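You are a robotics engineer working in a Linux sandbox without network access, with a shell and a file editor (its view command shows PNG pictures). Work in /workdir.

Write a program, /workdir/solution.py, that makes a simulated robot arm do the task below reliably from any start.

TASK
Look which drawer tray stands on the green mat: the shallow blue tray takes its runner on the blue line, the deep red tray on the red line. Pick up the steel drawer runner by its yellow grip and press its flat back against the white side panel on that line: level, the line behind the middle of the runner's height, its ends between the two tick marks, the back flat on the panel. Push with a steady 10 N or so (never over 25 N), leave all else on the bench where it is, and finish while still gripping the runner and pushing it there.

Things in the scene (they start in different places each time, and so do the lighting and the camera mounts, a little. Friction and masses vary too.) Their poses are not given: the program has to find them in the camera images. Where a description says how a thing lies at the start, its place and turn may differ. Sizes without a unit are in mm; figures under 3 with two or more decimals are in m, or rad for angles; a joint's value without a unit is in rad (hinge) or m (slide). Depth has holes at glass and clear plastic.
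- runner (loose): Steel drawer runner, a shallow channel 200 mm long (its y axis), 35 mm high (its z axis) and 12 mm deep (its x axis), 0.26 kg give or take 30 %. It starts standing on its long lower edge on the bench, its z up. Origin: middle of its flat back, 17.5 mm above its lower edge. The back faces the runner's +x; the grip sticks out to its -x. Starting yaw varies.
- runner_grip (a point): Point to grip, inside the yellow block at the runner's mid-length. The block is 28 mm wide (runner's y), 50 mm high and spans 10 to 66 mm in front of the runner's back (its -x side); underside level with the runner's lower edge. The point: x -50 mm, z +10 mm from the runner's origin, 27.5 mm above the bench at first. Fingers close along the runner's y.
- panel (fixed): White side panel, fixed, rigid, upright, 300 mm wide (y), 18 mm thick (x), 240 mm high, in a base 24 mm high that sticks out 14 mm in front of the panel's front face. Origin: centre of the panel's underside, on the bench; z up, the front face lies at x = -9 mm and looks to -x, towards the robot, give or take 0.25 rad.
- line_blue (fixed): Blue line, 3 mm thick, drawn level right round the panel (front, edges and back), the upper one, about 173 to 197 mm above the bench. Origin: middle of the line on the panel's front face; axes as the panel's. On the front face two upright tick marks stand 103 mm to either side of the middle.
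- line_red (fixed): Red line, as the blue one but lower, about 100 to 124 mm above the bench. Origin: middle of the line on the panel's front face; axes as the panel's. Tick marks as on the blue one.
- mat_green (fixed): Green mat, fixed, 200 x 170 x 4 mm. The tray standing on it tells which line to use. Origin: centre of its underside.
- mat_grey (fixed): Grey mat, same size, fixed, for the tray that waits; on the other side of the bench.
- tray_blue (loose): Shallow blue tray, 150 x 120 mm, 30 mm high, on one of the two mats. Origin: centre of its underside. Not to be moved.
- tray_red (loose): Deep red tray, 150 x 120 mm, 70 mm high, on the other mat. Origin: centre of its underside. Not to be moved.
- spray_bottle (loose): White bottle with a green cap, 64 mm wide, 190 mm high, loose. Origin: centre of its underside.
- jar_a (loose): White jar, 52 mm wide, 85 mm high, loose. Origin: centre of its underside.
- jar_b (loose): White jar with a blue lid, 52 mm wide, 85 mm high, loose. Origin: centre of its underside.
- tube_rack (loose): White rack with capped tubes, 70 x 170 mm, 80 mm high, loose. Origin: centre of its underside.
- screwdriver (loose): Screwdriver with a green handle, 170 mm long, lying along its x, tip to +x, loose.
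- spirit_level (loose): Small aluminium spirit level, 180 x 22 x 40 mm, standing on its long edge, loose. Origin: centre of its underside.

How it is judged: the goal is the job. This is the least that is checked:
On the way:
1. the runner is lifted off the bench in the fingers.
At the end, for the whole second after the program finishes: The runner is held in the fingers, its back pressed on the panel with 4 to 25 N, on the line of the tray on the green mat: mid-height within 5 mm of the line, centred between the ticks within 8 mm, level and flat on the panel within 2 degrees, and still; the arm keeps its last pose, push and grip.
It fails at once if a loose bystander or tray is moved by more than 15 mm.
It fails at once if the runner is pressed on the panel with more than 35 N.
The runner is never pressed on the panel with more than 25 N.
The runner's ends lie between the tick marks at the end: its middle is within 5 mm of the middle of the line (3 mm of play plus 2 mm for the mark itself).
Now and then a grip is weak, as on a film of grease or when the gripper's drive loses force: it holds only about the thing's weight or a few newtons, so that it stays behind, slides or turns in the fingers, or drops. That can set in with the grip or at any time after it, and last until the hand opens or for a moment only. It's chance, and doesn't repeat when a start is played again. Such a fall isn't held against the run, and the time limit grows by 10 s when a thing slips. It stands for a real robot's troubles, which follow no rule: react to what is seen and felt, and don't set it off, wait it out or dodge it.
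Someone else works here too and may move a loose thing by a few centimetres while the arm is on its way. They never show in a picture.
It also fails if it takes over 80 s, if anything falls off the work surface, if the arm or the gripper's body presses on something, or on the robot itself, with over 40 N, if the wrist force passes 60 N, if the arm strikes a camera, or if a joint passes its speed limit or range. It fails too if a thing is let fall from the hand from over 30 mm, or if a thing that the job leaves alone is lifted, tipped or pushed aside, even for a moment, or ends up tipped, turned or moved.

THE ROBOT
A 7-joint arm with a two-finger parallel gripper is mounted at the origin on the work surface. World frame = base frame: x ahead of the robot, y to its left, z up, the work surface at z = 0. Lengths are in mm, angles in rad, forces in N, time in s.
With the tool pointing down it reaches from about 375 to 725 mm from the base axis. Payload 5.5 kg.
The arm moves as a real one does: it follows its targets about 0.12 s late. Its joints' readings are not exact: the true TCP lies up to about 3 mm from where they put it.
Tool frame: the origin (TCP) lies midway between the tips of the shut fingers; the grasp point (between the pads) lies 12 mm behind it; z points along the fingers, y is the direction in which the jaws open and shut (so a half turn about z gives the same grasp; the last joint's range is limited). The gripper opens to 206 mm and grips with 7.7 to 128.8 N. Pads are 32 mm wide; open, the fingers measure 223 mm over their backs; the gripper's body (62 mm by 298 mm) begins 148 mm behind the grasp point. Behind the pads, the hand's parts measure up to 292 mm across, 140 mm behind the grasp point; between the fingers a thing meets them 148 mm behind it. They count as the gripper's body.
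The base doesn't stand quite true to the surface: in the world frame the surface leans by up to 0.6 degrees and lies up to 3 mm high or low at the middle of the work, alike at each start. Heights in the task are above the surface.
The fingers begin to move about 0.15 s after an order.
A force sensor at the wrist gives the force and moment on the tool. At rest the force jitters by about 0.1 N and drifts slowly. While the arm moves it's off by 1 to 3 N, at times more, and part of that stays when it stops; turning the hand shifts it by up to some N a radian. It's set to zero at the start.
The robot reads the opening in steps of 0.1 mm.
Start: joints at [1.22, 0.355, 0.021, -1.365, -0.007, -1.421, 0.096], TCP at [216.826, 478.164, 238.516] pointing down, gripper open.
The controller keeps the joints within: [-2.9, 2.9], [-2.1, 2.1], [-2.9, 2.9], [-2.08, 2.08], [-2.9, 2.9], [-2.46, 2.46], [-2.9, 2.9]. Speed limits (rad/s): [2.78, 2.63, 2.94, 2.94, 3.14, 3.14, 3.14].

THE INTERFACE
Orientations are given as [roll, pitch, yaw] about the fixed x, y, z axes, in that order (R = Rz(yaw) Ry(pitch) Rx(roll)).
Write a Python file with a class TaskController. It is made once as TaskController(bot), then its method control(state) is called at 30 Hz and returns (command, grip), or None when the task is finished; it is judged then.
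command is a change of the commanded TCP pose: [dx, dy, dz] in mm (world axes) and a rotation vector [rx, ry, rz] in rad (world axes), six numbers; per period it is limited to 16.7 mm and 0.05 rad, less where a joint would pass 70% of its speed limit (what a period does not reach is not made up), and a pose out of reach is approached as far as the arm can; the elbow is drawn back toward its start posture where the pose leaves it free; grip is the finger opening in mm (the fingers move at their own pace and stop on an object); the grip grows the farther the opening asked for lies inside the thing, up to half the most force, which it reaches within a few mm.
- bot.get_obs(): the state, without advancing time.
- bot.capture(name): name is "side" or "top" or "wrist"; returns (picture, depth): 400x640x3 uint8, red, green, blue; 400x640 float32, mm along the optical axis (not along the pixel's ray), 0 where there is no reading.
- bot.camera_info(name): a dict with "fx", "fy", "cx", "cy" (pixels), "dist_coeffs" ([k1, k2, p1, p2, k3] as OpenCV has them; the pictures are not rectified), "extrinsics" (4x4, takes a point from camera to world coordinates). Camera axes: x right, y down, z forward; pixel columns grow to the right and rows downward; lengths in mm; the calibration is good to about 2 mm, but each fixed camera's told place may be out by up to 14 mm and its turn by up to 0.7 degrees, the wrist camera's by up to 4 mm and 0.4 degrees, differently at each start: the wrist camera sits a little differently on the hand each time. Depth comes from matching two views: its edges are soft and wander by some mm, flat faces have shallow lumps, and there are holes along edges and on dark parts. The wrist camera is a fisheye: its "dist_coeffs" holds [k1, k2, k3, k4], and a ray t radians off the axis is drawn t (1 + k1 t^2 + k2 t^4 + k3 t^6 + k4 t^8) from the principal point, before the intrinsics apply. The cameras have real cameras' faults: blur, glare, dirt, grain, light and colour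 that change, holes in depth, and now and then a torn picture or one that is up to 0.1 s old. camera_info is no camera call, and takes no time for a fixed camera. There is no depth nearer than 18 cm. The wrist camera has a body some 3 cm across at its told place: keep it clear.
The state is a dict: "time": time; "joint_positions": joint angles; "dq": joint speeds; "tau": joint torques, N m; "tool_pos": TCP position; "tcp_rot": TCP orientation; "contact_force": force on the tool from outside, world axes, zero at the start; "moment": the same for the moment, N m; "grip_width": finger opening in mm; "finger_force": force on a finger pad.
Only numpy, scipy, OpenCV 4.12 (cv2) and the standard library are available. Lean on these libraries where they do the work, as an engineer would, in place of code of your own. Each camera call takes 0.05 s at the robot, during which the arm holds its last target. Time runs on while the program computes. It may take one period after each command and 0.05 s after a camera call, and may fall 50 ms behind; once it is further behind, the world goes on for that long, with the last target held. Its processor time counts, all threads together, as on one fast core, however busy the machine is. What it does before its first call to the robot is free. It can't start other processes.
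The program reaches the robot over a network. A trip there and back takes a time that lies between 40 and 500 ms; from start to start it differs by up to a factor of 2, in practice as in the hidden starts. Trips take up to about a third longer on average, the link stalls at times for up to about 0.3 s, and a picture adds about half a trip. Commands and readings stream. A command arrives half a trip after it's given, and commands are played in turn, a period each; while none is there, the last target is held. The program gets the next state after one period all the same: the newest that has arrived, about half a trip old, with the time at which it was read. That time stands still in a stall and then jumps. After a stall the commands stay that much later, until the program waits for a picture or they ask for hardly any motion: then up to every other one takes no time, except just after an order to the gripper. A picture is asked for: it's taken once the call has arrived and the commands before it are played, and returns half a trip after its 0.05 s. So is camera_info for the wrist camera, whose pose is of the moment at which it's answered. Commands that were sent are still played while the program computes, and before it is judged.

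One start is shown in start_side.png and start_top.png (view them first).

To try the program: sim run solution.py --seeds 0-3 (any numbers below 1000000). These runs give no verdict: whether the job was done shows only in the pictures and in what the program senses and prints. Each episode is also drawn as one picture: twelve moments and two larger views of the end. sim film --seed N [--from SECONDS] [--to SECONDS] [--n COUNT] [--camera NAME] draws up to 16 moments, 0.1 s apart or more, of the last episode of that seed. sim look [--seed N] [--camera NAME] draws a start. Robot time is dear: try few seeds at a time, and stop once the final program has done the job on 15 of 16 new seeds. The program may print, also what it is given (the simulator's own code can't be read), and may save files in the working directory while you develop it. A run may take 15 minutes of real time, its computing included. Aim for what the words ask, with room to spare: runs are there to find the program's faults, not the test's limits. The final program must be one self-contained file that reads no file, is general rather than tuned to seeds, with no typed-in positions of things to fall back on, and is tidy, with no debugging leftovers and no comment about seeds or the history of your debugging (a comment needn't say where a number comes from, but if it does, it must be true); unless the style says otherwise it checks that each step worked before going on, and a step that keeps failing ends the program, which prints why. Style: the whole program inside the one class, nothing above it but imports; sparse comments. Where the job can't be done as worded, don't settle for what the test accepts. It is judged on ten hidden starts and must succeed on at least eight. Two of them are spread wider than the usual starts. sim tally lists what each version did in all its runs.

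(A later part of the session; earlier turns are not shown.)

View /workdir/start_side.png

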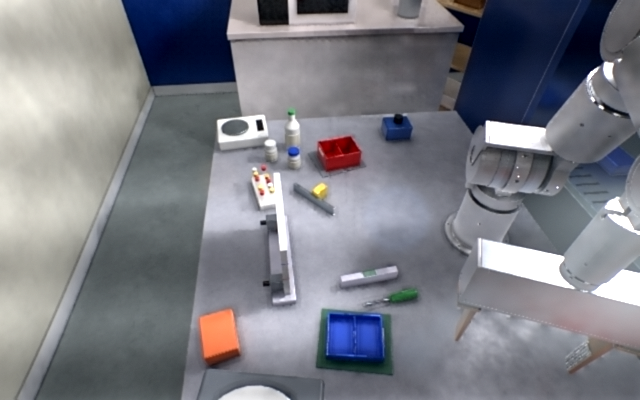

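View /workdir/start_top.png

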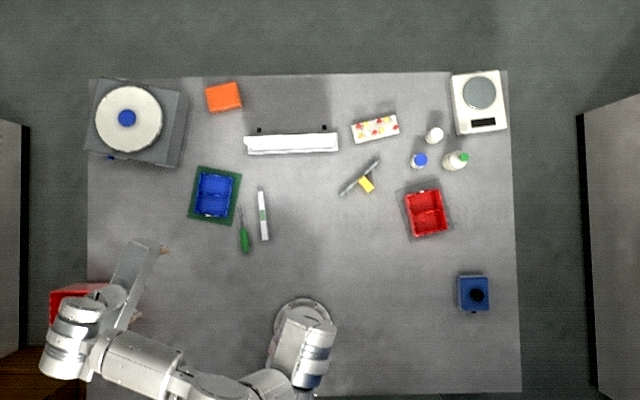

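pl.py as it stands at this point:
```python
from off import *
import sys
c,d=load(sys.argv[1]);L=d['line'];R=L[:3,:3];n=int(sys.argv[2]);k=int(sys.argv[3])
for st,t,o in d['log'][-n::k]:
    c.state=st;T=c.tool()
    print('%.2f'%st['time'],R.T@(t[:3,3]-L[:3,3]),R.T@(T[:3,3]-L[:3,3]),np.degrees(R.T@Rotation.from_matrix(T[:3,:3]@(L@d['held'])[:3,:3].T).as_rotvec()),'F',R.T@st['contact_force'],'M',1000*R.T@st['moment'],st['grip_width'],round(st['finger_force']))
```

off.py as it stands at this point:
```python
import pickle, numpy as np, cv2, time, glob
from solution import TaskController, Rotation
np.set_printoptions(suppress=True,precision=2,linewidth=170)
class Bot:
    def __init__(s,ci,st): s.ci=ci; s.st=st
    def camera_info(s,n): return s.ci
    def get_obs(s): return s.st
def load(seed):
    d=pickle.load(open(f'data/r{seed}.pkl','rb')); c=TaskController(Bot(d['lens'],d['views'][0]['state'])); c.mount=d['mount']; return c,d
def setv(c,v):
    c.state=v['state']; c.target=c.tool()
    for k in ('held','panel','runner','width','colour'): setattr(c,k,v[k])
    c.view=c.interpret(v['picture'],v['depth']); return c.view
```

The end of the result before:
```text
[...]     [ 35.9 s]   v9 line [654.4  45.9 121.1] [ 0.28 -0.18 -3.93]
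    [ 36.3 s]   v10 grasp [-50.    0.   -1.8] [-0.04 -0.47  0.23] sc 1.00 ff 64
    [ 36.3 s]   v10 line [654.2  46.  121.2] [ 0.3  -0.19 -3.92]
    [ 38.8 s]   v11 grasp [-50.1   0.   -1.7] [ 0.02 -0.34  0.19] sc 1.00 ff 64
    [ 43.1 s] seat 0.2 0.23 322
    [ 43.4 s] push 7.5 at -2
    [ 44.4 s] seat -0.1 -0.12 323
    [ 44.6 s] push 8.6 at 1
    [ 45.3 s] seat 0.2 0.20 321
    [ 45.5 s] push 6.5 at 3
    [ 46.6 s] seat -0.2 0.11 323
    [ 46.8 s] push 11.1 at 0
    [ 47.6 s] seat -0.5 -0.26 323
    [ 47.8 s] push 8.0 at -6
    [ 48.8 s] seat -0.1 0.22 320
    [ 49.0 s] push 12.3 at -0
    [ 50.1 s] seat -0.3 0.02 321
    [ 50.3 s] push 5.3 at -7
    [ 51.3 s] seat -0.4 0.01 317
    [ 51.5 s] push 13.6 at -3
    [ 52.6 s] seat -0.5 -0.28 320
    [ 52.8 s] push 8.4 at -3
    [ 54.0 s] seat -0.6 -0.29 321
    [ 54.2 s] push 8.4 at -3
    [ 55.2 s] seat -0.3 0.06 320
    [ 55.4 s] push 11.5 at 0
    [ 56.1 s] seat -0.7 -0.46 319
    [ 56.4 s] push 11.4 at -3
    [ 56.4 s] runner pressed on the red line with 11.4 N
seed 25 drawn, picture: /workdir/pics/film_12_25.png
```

```bash
cd /workdir; python3 pl.py 25 330 3 | cut -c1-140; python3 - <<'E'
from off import *
c,d=load(27)
for st,t,o in d['log'][::4]:
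    if 9<st['time']<17: print('%.2f'%st['time'],t[:3,3],st['tool_pos'],st['contact_force'],st['moment'],o,st['grip_width'],round(st['finger_force']))
E
```

```text
39.73 [-54.25   0.    -1.7 ] [-70.44   2.22  -1.22] [ 0.09 -0.11 -0.06] F [-0.72  0.07 -2.14] M [ 19.94 160.79  -9.91] 27.782999999999998 64
39.82 [-54.11   0.    -1.7 ] [-64.06   1.8   -1.43] [ 0.08 -0.1  -0.04] F [-0.33  0.05 -2.36] M [-23.87  97.56  -8.41] 27.782999999999998 64
39.92 [-54.11   0.    -1.7 ] [-58.07   1.24  -1.62] [ 0.08 -0.08 -0.04] F [ 0.15  0.29 -2.17] M [-17.97  77.76 -10.64] 27.782999999999998 64
40.02 [-54.11   0.    -1.7 ] [-54.9    0.62  -1.63] [ 0.06 -0.07 -0.06] F [ 0.22  0.4  -2.5 ] M [-39.82  77.43  -5.8 ] 27.782999999999998 64
40.12 [-54.11   0.    -1.7 ] [-54.1    0.33  -1.58] [ 0.03 -0.05 -0.06] F [-0.5   0.61 -1.92] M [-35.22 103.27 -11.96] 27.782999999999998 64
40.23 [-54.11   0.    -1.7 ] [-54.35   0.25  -1.56] [ 0.02 -0.01 -0.03] F [-0.79  0.58 -2.33] M [-28.04 139.02  -5.64] 27.782999999999998 64
40.32 [-54.11   0.    -1.7 ] [-54.38   0.23  -1.56] [ 0.02 -0.01 -0.  ] F [-0.71  0.53 -2.19] M [-44.74 149.04  -8.09] 27.782999999999998 64
40.42 [-54.11   0.    -1.7 ] [-54.2    0.28  -1.43] [ 0.03 -0.02  0.02] F [-0.67  0.61 -2.47] M [-43.43 160.89 -27.3 ] 27.782999999999998 64
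40.52 [-54.11   0.    -1.7 ] [-53.68   0.39  -1.12] [ 0.04 -0.07  0.05] F [-0.68  0.46 -2.53] M [-26.08 138.5   -9.55] 27.782999999999998 64
40.60 [-53.86   0.    -1.7 ] [-53.32  -0.03  -0.95] [ 0.02 -0.11  0.03] F [-0.53  1.13 -2.21] M [ 20.34 138.64  -4.17] 27.782999999999998 64
40.72 [-53.61   0.    -1.7 ] [-53.28  -1.5   -1.1 ] [-0.07 -0.1  -0.05] F [-0.48  0.12 -2.52] M [-61.38 153.09   2.06] 27.782999999999998 64
40.82 [-53.36   0.    -1.7 ] [-53.4   -1.76  -1.22] [-0.14 -0.09 -0.03] F [-0.68  0.4  -2.62] M [-48.7  143.41 -10.68] 27.782999999999998 64
40.92 [-53.11   0.    -1.7 ] [-53.56  -0.87  -1.26] [-0.1  -0.08  0.01] F [-0.62  0.58 -2.78] M [ -9.13 154.19  -8.57] 27.782999999999998 64
41.02 [-52.86   0.    -1.7 ] [-53.62  -0.01  -1.25] [-0.05 -0.07  0.03] F [-0.67  0.51 -2.45] M [  5.25 157.37  -1.95] 27.782999999999998 64
41.13 [-52.61   0.    -1.7 ] [-53.53   0.2   -1.23] [-0.03 -0.06  0.03] F [-0.61  0.5  -2.71] M [-14.04 151.93  -6.6 ] 27.782999999999998 64
41.23 [-52.36   0.    -1.7 ] [-53.23   0.26  -1.25] [-0.02 -0.06  0.02] F [-0.59  0.33 -2.83] M [-10.73 146.93 -16.12] 27.782999999999998 64
41.33 [-52.11   0.    -1.7 ] [-52.98   0.27  -1.28] [-0.01 -0.06  0.01] F [-0.61  0.42 -2.55] M [-34.43 152.68  -2.82] 27.782999999999998 64
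41.43 [-51.86   0.    -1.7 ] [-52.76   0.3   -1.3 ] [-0.01 -0.06  0.  ] F [-0.68  0.51 -2.46] M [-27.4  146.   -17.09] 27.782999999999998 64
41.52 [-51.61   0.    -1.7 ] [-52.54   0.32  -1.3 ] [-0.01 -0.06  0.  ] F [-0.45  0.34 -2.75] M [-26.25 146.22  -2.07] 27.782999999999998 64
41.63 [-51.36   0.    -1.7 ] [-52.26   0.34  -1.29] [-0.   -0.06 -0.  ] F [-0.71  0.22 -2.54] M [-18.41 150.89  -8.23] 27.782999999999998 64
41.71 [-51.11   0.    -1.7 ] [-52.08   0.35  -1.29] [-0.   -0.06 -0.  ] F [-0.7   0.41 -2.53] M [-20.92 143.63 -20.69] 27.782999999999998 64
41.83 [-50.86   0.    -1.7 ] [-51.79   0.35  -1.29] [-0.   -0.06 -0.  ] F [-0.74  0.25 -2.68] M [-13.67 156.62 -15.26] 27.782999999999998 64
41.92 [-50.61   0.    -1.7 ] [-51.54   0.37  -1.29] [-0.   -0.06 -0.  ] F [-0.85  0.41 -2.33] M [-14.13 132.37  -0.65] 27.782999999999998 64
42.02 [-50.36   0.    -1.7 ] [-51.31   0.37  -1.29] [ 0.   -0.06 -0.  ] F [-0.87  0.46 -2.85] M [-23.83 148.26 -14.95] 27.782999999999998 64
42.13 [-50.11   0.    -1.7 ] [-51.02   0.37  -1.29] [ 0.   -0.06 -0.  ] F [-0.6   0.58 -2.63] M [-29.01 147.66  -1.94] 27.782999999999998 64
42.22 [-49.86   0.    -1.7 ] [-51.     0.36  -1.33] [-0.   -0.04 -0.  ] F [-1.73  0.58 -2.59] M [-13.48 519.74 -24.2 ] 27.782999999999998 64
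42.33 [-49.61   0.    -1.7 ] [-50.98   0.34  -1.4 ] [-0.   -0.01 -0.01] F [-3.01  0.64 -2.21] M [  2.28 879.27 -25.43] 27.782999999999998 64
42.42 [-49.43   0.    -1.7 ] [-50.97   0.33  -1.46] [-0.01  0.02 -0.  ] F [-4.33  0.49 -1.84] M [   6.  1309.4  -16. ] 27.782999999999998 64
42.50 [-49.43   0.    -1.7 ] [-50.95   0.32  -1.51] [-0.01  0.04 -0.  ] F [-5.87  0.38 -1.46] M [  20.42 1786.62  -15.78] 27.782999999999998
42.62 [-49.43   0.    -1.7 ] [-50.94   0.31  -1.59] [-0.01  0.07 -0.  ] F [-7.23  0.45 -1.13] M [  33.39 2174.93  -14.16] 27.782999999999998
43.15 [-49.43   0.    -1.7 ] [-50.92   0.28  -1.75] [-0.02  0.13 -0.  ] F [-8.01  0.58 -1.37] M [  53.17 2444.49  -31.48] 27.782999999999998
43.28 [-49.43   0.    -1.7 ] [-50.92   0.28  -1.74] [-0.02  0.13 -0.  ] F [-8.12  0.47 -1.5 ] M [  39.92 2461.25  -26.34] 27.782999999999998
43.38 [-49.42   0.    -1.7 ] [-50.91   0.29  -1.74] [-0.02  0.13 -0.  ] F [-8.25  0.56 -1.43] M [  45.36 2447.13  -32.88] 27.782999999999998
43.49 [-49.25   0.    -1.7 ] [-50.92   0.29  -1.74] [-0.02  0.13 -0.  ] F [-8.28  0.47 -1.38] M [  45.41 2454.9   -25.23] 27.782999999999998
43.59 [-49.07   0.    -1.7 ] [-50.92   0.28  -1.75] [-0.02  0.13 -0.  ] F [-8.1   0.54 -1.26] M [  54.71 2453.87  -26.92] 27.782999999999998
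43.68 [-49.07   0.    -1.7 ] [-50.93   0.29  -1.74] [-0.01  0.13 -0.  ] F [-6.19  0.41 -2.43] M [  15.59 1955.15  -34.61] 27.782999999999998
43.77 [-49.07   0.    -1.7 ] [-50.89   0.28  -1.67] [-0.01  0.12 -0.01] F [-8.27  0.29 -3.96] M [ -19.5  2665.61   -7.02] 27.782999999999998
43.88 [-49.07   0.    -1.7 ] [-50.91   0.27  -1.76] [-0.02  0.14 -0.01] F [-9.32  0.32 -0.47] M [  54.84 2827.61  -19.08] 27.782999999999998
44.48 [-49.07   0.    -1.7 ] [-50.9    0.24  -1.83] [-0.02  0.17 -0.  ] F [-9.3   0.27 -0.93] M [  24.9  2821.37  -17.78] 27.782999999999998
44.56 [-49.07   0.    -1.7 ] [-50.91   0.25  -1.83] [-0.02  0.17 -0.  ] F [-9.27  0.47 -1.  ] M [  14.88 2803.8    -2.34] 27.782999999999998
44.67 [-49.07   0.    -1.7 ] [-50.91   0.25  -1.83] [-0.02  0.17 -0.  ] F [-9.29  0.33 -1.02] M [  20.05 2810.79  -22.  ] 27.782999999999998
44.77 [-49.07   0.    -1.7 ] [-50.9    0.25  -1.83] [-0.02  0.17 -0.  ] F [-9.36  0.41 -0.89] M [  14.4  2801.94  -15.28] 27.782999999999998
44.87 [-49.07   0.    -1.7 ] [-50.9    0.24  -1.83] [-0.02  0.17 -0.  ] F [-9.25  0.45 -0.84] M [  26.93 2807.26  -25.33] 27.782999999999998
45.40 [-49.07   0.    -1.7 ] [-50.9    0.22  -1.73] [-0.02  0.16 -0.01] F [-7.2   0.07 -3.89] M [ -30.49 2300.71  -19.08] 27.782999999999998
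45.50 [-49.07   0.    -1.7 ] [-50.9    0.23  -1.73] [-0.02  0.16 -0.01] F [-7.17  0.09 -3.92] M [ -49.52 2299.7    -6.41] 27.782999999999998
45.61 [-49.    0.   -1.7] [-50.9    0.22  -1.73] [-0.02  0.16 -0.01] F [-7.15  0.28 -3.78] M [ -47.08 2299.96  -16.16] 27.782999999999998 64
45.70 [-48.7   0.   -1.7] [-50.9    0.23  -1.74] [-0.02  0.16 -0.01] F [-7.09  0.22 -3.92] M [ -51.43 2309.65  -20.38] 27.782999999999998 64
45.78 [-48.55   0.    -1.7 ] [-50.9    0.22  -1.73] [-0.02  0.16 -0.01] F [-7.11  0.09 -3.86] M [ -41.42 2301.3   -15.13] 27.782999999999998
45.89 [-48.55   0.    -1.7 ] [-50.9    0.22  -1.73] [-0.02  0.16 -0.01] F [-7.07  0.31 -3.89] M [ -34.39 2297.16  -12.16] 27.782999999999998
45.98 [-48.55   0.    -1.7 ] [-50.9    0.21  -1.78] [-0.02  0.17 -0.  ] F [-10.5    1.07  -0.28] M [ 237.55 3190.34  -34.83] 27.782999999999
46.11 [-48.55   0.    -1.7 ] [-50.9    0.18  -1.88] [-0.02  0.21 -0.01] F [-11.58   0.88   0.08] M [ 189.58 3474.41   34.36] 27.782999999999
46.67 [-48.55   0.    -1.7 ] [-50.9    0.16  -1.99] [-0.02  0.23 -0.01] F [-11.71   0.66   0.06] M [  40.38 3499.8     2.01] 27.782999999999
46.79 [-48.55   0.    -1.7 ] [-50.9    0.16  -1.99] [-0.02  0.23 -0.01] F [-11.66   0.46   0.15] M [  28.76 3482.1   -11.77] 27.782999999999
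46.89 [-48.55   0.    -1.7 ] [-50.9    0.16  -1.99] [-0.02  0.23 -0.  ] F [-11.77   0.46   0.04] M [  41.23 3505.74   -6.9 ] 27.782999999999
47.00 [-48.55   0.    -1.7 ] [-50.9    0.16  -1.99] [-0.02  0.23 -0.01] F [-11.67   1.75  -0.25] M [ 414.62 3474.16  -10.89] 27.782999999999
47.10 [-48.55   0.    -1.7 ] [-50.91   0.16  -1.96] [-0.03  0.23 -0.01] F [-7.43  0.86 -3.89] M [ 115.84 2311.21   11.19] 27.782999999999998
47.63 [-48.55   0.    -1.7 ] [-50.9    0.14  -1.89] [-0.04  0.22  0.  ] F [-8.8   0.87 -4.18] M [ 164.85 2739.84  -41.44] 27.782999999999998
47.76 [-48.55   0.    -1.7 ] [-50.9    0.15  -1.89] [-0.04  0.22  0.  ] F [-8.71  0.88 -4.52] M [ 168.85 2746.29  -51.46] 27.782999999999998
47.82 [-48.47   0.    -1.7 ] [-50.9    0.15  -1.89] [-0.04  0.22  0.  ] F [-8.82  0.84 -4.32] M [ 173.66 2737.84  -61.77] 27.782999999999998
47.96 [-48.3   0.   -1.7] [-50.9    0.15  -1.89] [-0.04  0.22  0.  ] F [-8.66  0.81 -4.24] M [ 167.38 2743.21  -45.77] 27.782999999999998 64
48.05 [-48.26   0.    -1.7 ] [-50.9    0.15  -1.88] [-0.04  0.22  0.  ] F [-8.72  0.75 -4.44] M [ 151.98 2747.86  -50.8 ] 27.782999999999998
48.15 [-48.26   0.    -1.7 ] [-50.91   0.15  -1.89] [-0.04  0.22 -0.  ] F [-8.37 -0.75 -3.84] M [-312.44 2603.78  -21.04] 27.782999999999998
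48.26 [-48.26   0.    -1.7 ] [-50.9    0.15  -1.92] [-0.03  0.23 -0.01] F [-11.62   0.98  -0.01] M [ 147.11 3517.24   12.48] 27.782999999999
48.36 [-48.26   0.    -1.7 ] [-50.9    0.13  -1.99] [-0.03  0.25 -0.01] F [-12.69   0.78   0.16] M [  81.01 3770.57    4.61] 27.782999999999
48.93 [-48.26   0.    -1.7 ] [-50.9    0.13  -2.04] [-0.03  0.26 -0.01] F [-12.9    0.6    0.28] M [  36.47 3795.68    1.71] 27.782999999999
49.01 [-48.26   0.    -1.7 ] [-50.9    0.14  -2.04] [-0.03  0.26 -0.  ] F [-13.     0.71   0.22] M [  32.56 3800.86  -13.31] 27.782999999999
49.13 [-48.36   0.    -1.7 ] [-50.9    0.14  -2.04] [-0.03  0.26 -0.01] F [-12.92   0.56   0.15] M [  48.62 3787.43    3.52] 27.782999999999
49.25 [-48.56   0.    -1.7 ] [-50.91   0.13  -2.04] [-0.03  0.26 -0.01] F [-12.9    0.57   0.36] M [  48.42 3789.2   -22.63] 27.782999999999
49.33 [-48.6   0.   -1.7] [-50.9    0.13  -2.04] [-0.03  0.26 -0.01] F [-13.     0.54   0.21] M [  41.51 3794.33  -28.85] 27.782999999999998
49.44 [-48.6   0.   -1.7] [-50.9    0.14  -2.04] [-0.03  0.26 -0.01] F [-12.9    0.58   0.17] M [  38.29 3798.15   -6.22] 27.782999999999998
49.52 [-48.6   0.   -1.7] [-50.91   0.14  -2.03] [-0.03  0.26 -0.01] F [-10.06   0.62  -2.73] M [  19.66 2970.43    7.05] 27.782999999999998
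49.65 [-48.6   0.   -1.7] [-50.92   0.13  -1.99] [-0.04  0.25 -0.  ] F [-7.08  0.46 -4.15] M [  39.51 2124.63  -17.4 ] 27.782999999999998 64
50.17 [-48.6   0.   -1.7] [-50.92   0.12  -1.96] [-0.05  0.25 -0.  ] F [-5.9   0.97 -4.03] M [ 161.66 1856.73  -24.12] 27.782999999999998 64
50.28 [-48.6   0.   -1.7] [-50.92   0.12  -1.96] [-0.05  0.25 -0.  ] F [-5.93  0.88 -3.97] M [ 150.16 1845.78  -34.21] 27.782999999999998 64
50.39 [-48.4   0.   -1.7] [-50.92   0.12  -1.96] [-0.05  0.25 -0.  ] F [-6.06  0.94 -3.96] M [ 158.58 1838.73  -33.33] 27.782999999999998 64
50.49 [-47.99   0.    -1.7 ] [-50.93   0.11  -1.97] [-0.05  0.25 -0.  ] F [-6.01  1.07 -4.02] M [ 167.87 1834.18  -29.93] 27.782999999999998
50.59 [-47.91   0.    -1.7 ] [-50.93   0.11  -1.97] [-0.05  0.25 -0.  ] F [-6.08  1.12 -4.07] M [ 169.86 1840.84  -22.76] 27.782999999999998
50.68 [-47.91   0.    -1.7 ] [-50.92   0.11  -1.96] [-0.05  0.25 -0.  ] F [-5.93  1.   -4.12] M [ 162.77 1848.73  -44.27] 27.782999999999998
50.79 [-47.91   0.    -1.7 ] [-50.9    0.12  -1.94] [-0.05  0.25 -0.  ] F [-10.97   0.04  -4.92] M [-110.61 3288.38  -17.17] 27.782999999999
50.89 [-47.91   0.    -1.7 ] [-50.9    0.11  -2.03] [-0.05  0.27  0.  ] F [-13.83   0.54   0.19] M [   2.5  4004.57  -48.44] 27.782999999999
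51.38 [-47.91   0.    -1.7 ] [-50.91   0.12  -2.1 ] [-0.06  0.3   0.  ] F [-14.21   0.58   0.45] M [  25.63 4148.48  -43.17] 27.782999999999
51.51 [-47.91   0.    -1.7 ] [-50.9    0.11  -2.1 ] [-0.06  0.3   0.  ] F [-14.27   0.68   0.42] M [  25.62 4144.7   -40.32] 27.782999999999
51.62 [-48.06   0.    -1.7 ] [-50.9    0.12  -2.1 ] [-0.06  0.3   0.  ] F [-14.34   0.65   0.43] M [  25.81 4149.23  -36.47] 27.782999999999
51.75 [-48.37   0.    -1.7 ] [-50.91   0.12  -2.1 ] [-0.06  0.3   0.  ] F [-14.42   0.63   0.52] M [  43.75 4134.72  -44.9 ] 27.782999999999
51.84 [-48.43   0.    -1.7 ] [-50.91   0.12  -2.1 ] [-0.06  0.3   0.  ] F [-14.45   0.69   0.36] M [  11.63 4155.78  -45.43] 27.782999999999
51.92 [-48.43   0.    -1.7 ] [-50.91   0.11  -2.1 ] [-0.06  0.3   0.  ] F [-14.41   0.72   0.44] M [  38.18 4151.15  -31.48] 27.782999999999
52.04 [-48.43   0.    -1.7 ] [-50.91   0.12  -2.1 ] [-0.06  0.3   0.  ] F [-14.35   0.61   0.39] M [  19.17 4151.32  -46.16] 27.782999999999
52.15 [-48.43   0.    -1.7 ] [-50.92   0.12  -2.1 ] [-0.04  0.3  -0.01] F [-10.55   1.13  -2.05] M [ 142.09 3018.72    7.77] 27.782999999999
52.70 [-48.43   0.    -1.7 ] [-50.92   0.12  -2.09] [-0.03  0.3  -0.01] F [-9.11  1.74 -2.45] M [ 257.55 2651.22   33.89] 27.782999999999998
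52.81 [-48.43   0.    -1.7 ] [-50.92   0.11  -2.09] [-0.03  0.3  -0.01] F [-9.11  1.72 -2.52] M [ 248.82 2654.87   16.99] 27.782999999999998
52.90 [-48.37   0.    -1.7 ] [-50.92   0.11  -2.09] [-0.03  0.3  -0.01] F [-9.13  1.72 -2.34] M [ 248.12 2654.54   14.87] 27.782999999999998
52.98 [-48.23   0.    -1.7 ] [-50.92   0.12  -2.09] [-0.03  0.3  -0.01] F [-9.23  1.71 -2.21] M [ 236.06 2640.79   17.22] 27.782999999999998
53.11 [-48.2   0.   -1.7] [-50.92   0.11  -2.09] [-0.03  0.3  -0.01] F [-9.07  1.74 -2.39] M [ 249.36 2646.88   26.52] 27.782999999999998 64
53.21 [-48.2   0.   -1.7] [-50.92   0.12  -2.09] [-0.03  0.3  -0.01] F [-9.17  1.81 -2.44] M [ 249.69 2657.31   27.73] 27.782999999999998 64
53.30 [-48.2   0.   -1.7] [-50.92   0.12  -2.09] [-0.03  0.3  -0.01] F [-9.06  1.59 -2.36] M [ 255.98 2647.7    22.01] 27.782999999999998 64
53.40 [-48.2   0.   -1.7] [-50.92   0.12  -2.09] [-0.03  0.3  -0.01] F [-9.13  1.78 -2.44] M [ 245.93 2654.04   27.71] 27.782999999999998 64
54.10 [-48.2   0.   -1.7] [-50.92   0.12  -2.09] [-0.03  0.3  -0.01] F [-9.27  1.64 -2.39] M [ 254.8  2638.11   24.84] 27.782999999999998 64
54.18 [-48.2   0.   -1.7] [-50.93   0.11  -2.1 ] [-0.03  0.3  -0.01] F [-9.08  1.69 -2.54] M [ 263.17 2654.41   29.28] 27.782999999999998 64
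54.29 [-48.14   0.    -1.7 ] [-50.92   0.11  -2.09] [-0.03  0.3  -0.01] F [-8.95  1.75 -2.54] M [ 250.04 2657.01   33.5 ] 27.782999999999998
54.36 [-48.    0.   -1.7] [-50.92   0.12  -2.09] [-0.03  0.3  -0.01] F [-8.97  1.76 -2.58] M [ 255.01 2650.52   30.2 ] 27.782999999999998 64
54.50 [-47.98   0.    -1.7 ] [-50.92   0.12  -2.1 ] [-0.03  0.3  -0.01] F [-9.2   1.84 -2.54] M [ 251.49 2645.46   31.82] 27.782999999999998
54.58 [-47.98   0.    -1.7 ] [-50.92   0.12  -2.09] [-0.03  0.3  -0.01] F [-9.17  1.54 -2.61] M [ 256.71 2654.24   20.93] 27.782999999999998
54.70 [-47.98   0.    -1.7 ] [-50.92   0.11  -2.09] [-0.03  0.3  -0.01] F [-9.28  1.81 -2.54] M [ 248.29 2651.15   25.07] 27.782999999999998
54.77 [-47.98   0.    -1.7 ] [-50.91   0.11  -2.08] [-0.03  0.3  -0.01] F [-10.01   1.4   -2.71] M [ 199.3  2936.28   41.57] 27.782999999999
55.38 [-47.98   0.    -1.7 ] [-50.91   0.12  -2.08] [-0.03  0.3  -0.01] F [-12.02   1.25  -3.71] M [  80.76 3550.48   32.7 ] 27.782999999999
55.44 [-47.98   0.    -1.7 ] [-50.91   0.12  -2.07] [-0.03  0.3  -0.01] F [-12.18   1.34  -3.57] M [  91.95 3544.74   32.92] 27.782999999999
55.57 [-47.98   0.    -1.7 ] [-50.91   0.12  -2.08] [-0.03  0.3  -0.01] F [-12.13   1.3   -3.41] M [  87.03 3544.57   34.88] 27.782999999999
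55.66 [-47.98   0.    -1.7 ] [-50.91   0.12  -2.07] [-0.03  0.3  -0.01] F [-12.06   1.41  -3.53] M [  92.35 3541.46   30.35] 27.782999999999
56.12 [-47.98   0.    -1.7 ] [-50.91   0.12  -2.08] [-0.03  0.3  -0.01] F [-11.89   1.27  -3.59] M [  87.72 3545.98   -3.63] 27.782999999999
56.31 [-47.98   0.    -1.7 ] [-50.91   0.12  -2.07] [-0.03  0.3  -0.  ] F [-12.14   1.29  -3.52] M [  79.35 3543.     -8.27] 27.782999999999
9.01 [540.48  43.25  75.91] [541.    43.84  77.1 ] [-1.51 -1.04 -0.2 ] [-0.04  0.08 -0.  ] 72.0 72.03 0
9.13 [540.01  43.42  73.93] [540.92  43.5   77.05] [-1.48 -0.79 -0.33] [-0.02  0.09 -0.  ] 72.0 72.03 0
9.26 [539.71  43.53  68.56] [540.6   43.15  76.97] [-1.38 -1.23  0.37] [-0.03  0.06 -0.01] 72.0 72.03 0
9.39 [539.73  43.52  57.44] [538.48  43.34  76.15] [-1.56 -1.08  0.6 ] [-0.04  0.12 -0.02] 72.0 72.03 0
9.55 [539.81  43.48  41.87] [538.93  43.71  73.12] [-1.31 -0.97  0.06] [-0.02  0.08 -0.01] 72.0 72.03 0
9.67 [539.88  43.45  27.99] [540.8   44.15  69.52] [-0.93 -0.37  1.25] [ 0.    0.08 -0.01] 72.0 72.03 0
9.81 [539.92  43.43  20.39] [541.86  43.92  56.38] [-1.15 -1.09  0.52] [-0.02  0.05 -0.  ] 72.0 72.03 0
9.93 [539.93  43.42  18.45] [540.07  43.18  40.03] [-1.31 -1.38 -0.07] [-0.01  0.09 -0.01] 72.0 72.03 0
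10.07 [539.93  43.42  18.38] [538.26  42.54  23.95] [-0.9  -1.22 -1.16] [-0.03  0.1  -0.01] 72.0 72.03 0
10.21 [539.93  43.42  18.38] [539.22  42.7   19.  ] [-1.35 -0.85 -1.01] [-0.02  0.07 -0.03] 72.0 72.03 0
10.34 [539.93  43.42  18.38] [540.4   43.16  18.74] [-1.28 -1.15 -0.09] [-0.02  0.08 -0.  ] 72.0 72.03 0
10.47 [539.93  43.42  18.38] [540.52  43.51  18.6 ] [-1.49 -0.99 -0.12] [-0.01  0.08 -0.01] 16.0 72.03 0
10.61 [539.93  43.42  18.38] [539.92  43.69  18.22] [-1.62 -1.27 -0.26] [-0.03  0.09 -0.  ] 16.0 72.03 0
10.73 [539.93  43.42  18.38] [539.6   43.86  17.96] [-1.56 -0.87 -0.42] [-0.04  0.08 -0.01] 16.0 72.03 0
10.87 [539.93  43.42  18.38] [539.5   44.12  17.79] [-1.49 -1.14 -0.51] [-0.04  0.07 -0.01] 16.0 66.444 0
11.01 [539.93  43.42  18.38] [539.34  44.36  17.59] [-1.44 -0.99 -0.19] [-0.05  0.07 -0.01] 16.0 33.81 0
11.13 [539.93  43.42  18.38] [539.31  44.54  17.67] [-1.37 -0.68 -1.79] [ 0.    0.04 -0.01] 16.0 27.782999999999998 64
11.27 [539.93  43.42  18.38] [539.46  44.4   18.11] [-1.28 -0.76 -1.99] [-0.02  0.01  0.01] 16.0 27.782999999999998 64
11.40 [539.93  43.42  18.89] [539.8   44.08  18.56] [-1.55 -0.74 -1.87] [-0.    0.03  0.  ] 16.0 27.782999999999998 64
11.54 [539.93  43.42  22.39] [539.92  43.94  18.72] [-1.44 -0.88 -1.98] [ 0.01  0.01 -0.02] 16.0 27.782999999999998 64
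11.65 [539.93  43.42  29.38] [540.24  43.9   18.75] [-1.38 -0.82 -1.78] [ 0.    0.01 -0.01] 16.0 27.782999999999998 64
11.81 [539.93  43.42  36.38] [540.79  43.89  19.53] [-1.2  -0.6  -2.13] [ 0.    0.04 -0.01] 16.0 27.782999999999998 64
11.94 [539.93  43.42  39.87] [539.12  43.55  22.85] [-1.28 -1.   -1.65] [-0.05  0.08  0.02] 16.0 27.93 17
12.07 [539.93  43.42  40.38] [538.29  43.42  30.6 ] [-1.61 -0.64 -1.32] [0.   0.06 0.  ] 16.0 27.782999999999998 64
12.21 [539.93  43.42  40.38] [541.16  43.92  38.6 ] [-0.92 -0.98 -0.89] [ 0.   -0.01 -0.01] 16.0 27.782999999999998 64
12.34 [539.93  43.42  40.38] [541.21  43.97  41.27] [-1.68 -0.82 -1.57] [-0.    0.06 -0.  ] 16.0 27.782999999999998 64
12.47 [539.93  43.42  40.38] [540.73  43.92  41.23] [-1.62 -0.71 -1.94] [-0.    0.06 -0.01] 16.0 27.782999999999998 64
12.97 [539.93  43.42  39.87] [540.77  43.9   41.15] [-1.55 -0.73 -1.97] [-0.    0.04 -0.01] 16.0 27.782999999999998 64
13.11 [539.93  43.42  36.53] [540.76  43.89  41.15] [-1.34 -0.73 -2.18] [ 0.01  0.04 -0.  ] 16.0 27.782999999999998 64
13.24 [539.93  43.42  30.38] [540.79  43.79  41.16] [-1.39 -0.88 -1.83] [-0.03  0.02 -0.01] 16.0 27.782999999999998 64
13.28 [539.93  43.42  24.23] [540.8   43.84  41.15] [-1.45 -0.54 -1.92] [0.03 0.04 0.  ] 16.0 27.782999999999998 64
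13.52 [539.93  43.42  20.89] [540.48  43.89  37.7 ] [-0.46 -0.73 -1.71] [ 0.01 -0.06 -0.01] 16.0 27.782999999999998 64
13.62 [539.93  43.42  20.38] [539.69  43.61  34.48] [-1.74 -0.88 -1.64] [-0.02  0.09 -0.01] 16.0 27.782999999999998 64
13.78 [539.93  43.42  20.38] [540.35  43.56  26.76] [-0.94 -0.58 -2.02] [ 0.01 -0.01 -0.  ] 16.0 27.782999999999998 64
13.90 [539.93  43.42  20.38] [541.08  43.67  22.68] [ 0.57  2.99 26.18] [ 1.24  0.69 -0.08] 16.0 27.782999999999998 64
14.04 [539.93  43.42  20.38] [541.61  43.85  22.  ] [ 0.69  0.38 26.38] [ 0.34  0.77 -0.11] 16.0 27.782999999999998 64
14.16 [539.93  43.42  20.38] [541.66  43.85  21.92] [ 0.37  1.29 28.64] [ 0.58  0.89 -0.04] 72.0 27.782999999999998 64
14.29 [539.93  43.42  20.38] [541.69  43.86  21.89] [ 1.14  0.81 26.5 ] [ 0.44  0.56 -0.08] 72.0 27.782999999999998 64
14.40 [539.93  43.42  20.38] [541.7   43.88  21.87] [ 1.12  0.64 27.3 ] [ 0.35  0.64 -0.07] 72.0 27.782999999999998 64
14.57 [539.93  43.42  20.38] [540.28  43.84  20.95] [-1.3  -0.69 -0.4 ] [0.01 0.14 0.  ] 72.0 45.57 0
14.71 [539.93  43.42  20.38] [539.21  43.76  20.36] [-0.83 -0.6   0.11] [-0.02  0.05 -0.  ] 72.0 69.825 0
14.84 [539.93  43.42  20.38] [539.23  43.78  20.34] [-1.4  -0.54 -0.17] [-0.03  0.11 -0.  ] 72.0 71.883 0
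14.97 [539.93  43.42  20.38] [539.66  43.65  20.36] [-1.01 -0.55 -0.26] [-0.02  0.07 -0.01] 72.0 72.03 0
15.07 [539.93  43.42  20.47] [539.68  43.67  20.35] [-1.36 -0.6  -0.28] [-0.02  0.08 -0.01] 72.0 72.03 0
15.24 [539.92  43.43  22.97] [539.7   43.68  20.33] [-1.16 -0.68 -0.25] [-0.01  0.07 -0.01] 72.0 72.03 0
15.37 [539.87  43.45  32.77] [539.71  43.68  20.32] [-1.4  -0.57 -0.17] [-0.01  0.07  0.01] 72.0 72.03 0
15.50 [539.77  43.5   50.38] [539.73  43.67  20.31] [-1.28 -0.78 -0.33] [-0.01  0.08 -0.01] 72.0 72.03 0
15.63 [539.68  43.54  67.99] [538.72  43.46  21.14] [-1.32 -0.6  -1.4 ] [-0.02  0.03 -0.01] 72.0 72.03 0
15.77 [539.63  43.57  77.8 ] [536.38  43.15  32.31] [-1.99 -1.14 -1.06] [-0.02  0.13 -0.  ] 72.0 72.03 0
15.91 [539.61  43.57  81.27] [540.21  43.81  55.06] [-1.68 -0.39  0.06] [-0.02  0.06 -0.02] 72.0 72.03 0
16.04 [539.61  43.57  85.22] [542.08  44.23  72.85] [-1.02 -0.64  1.35] [-0.03  0.05 -0.01] 72.0 72.03 0
16.18 [539.61  43.57  90.54] [541.39  44.2   80.38] [-1.32 -1.26  0.44] [-0.02  0.07 -0.02] 72.0 72.03 0
16.30 [539.61  43.57  94.39] [539.18  43.84  81.68] [-1.41 -1.12 -0.66] [-0.03  0.1  -0.  ] 72.0 72.03 0
16.41 [539.61  43.57  95.37] [538.2   43.65  84.18] [-2.14 -0.9  -0.31] [-0.03  0.11 -0.01] 72.0 72.03 0
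16.57 [539.61  43.57  95.38] [539.74  43.89  91.54] [-1.26 -0.86  0.03] [-0.01  0.07  0.  ] 72.0 72.03 0
16.70 [539.61  43.57  95.38] [540.63  44.05  95.71] [-1.12 -1.11  0.58] [-0.03  0.05 -0.01] 72.0 72.03 0
16.84 [539.61  43.57  95.38] [540.28  44.02  96.19] [-1.07 -1.01  0.2 ] [-0.01  0.07 -0.01] 72.0 72.03 0
```

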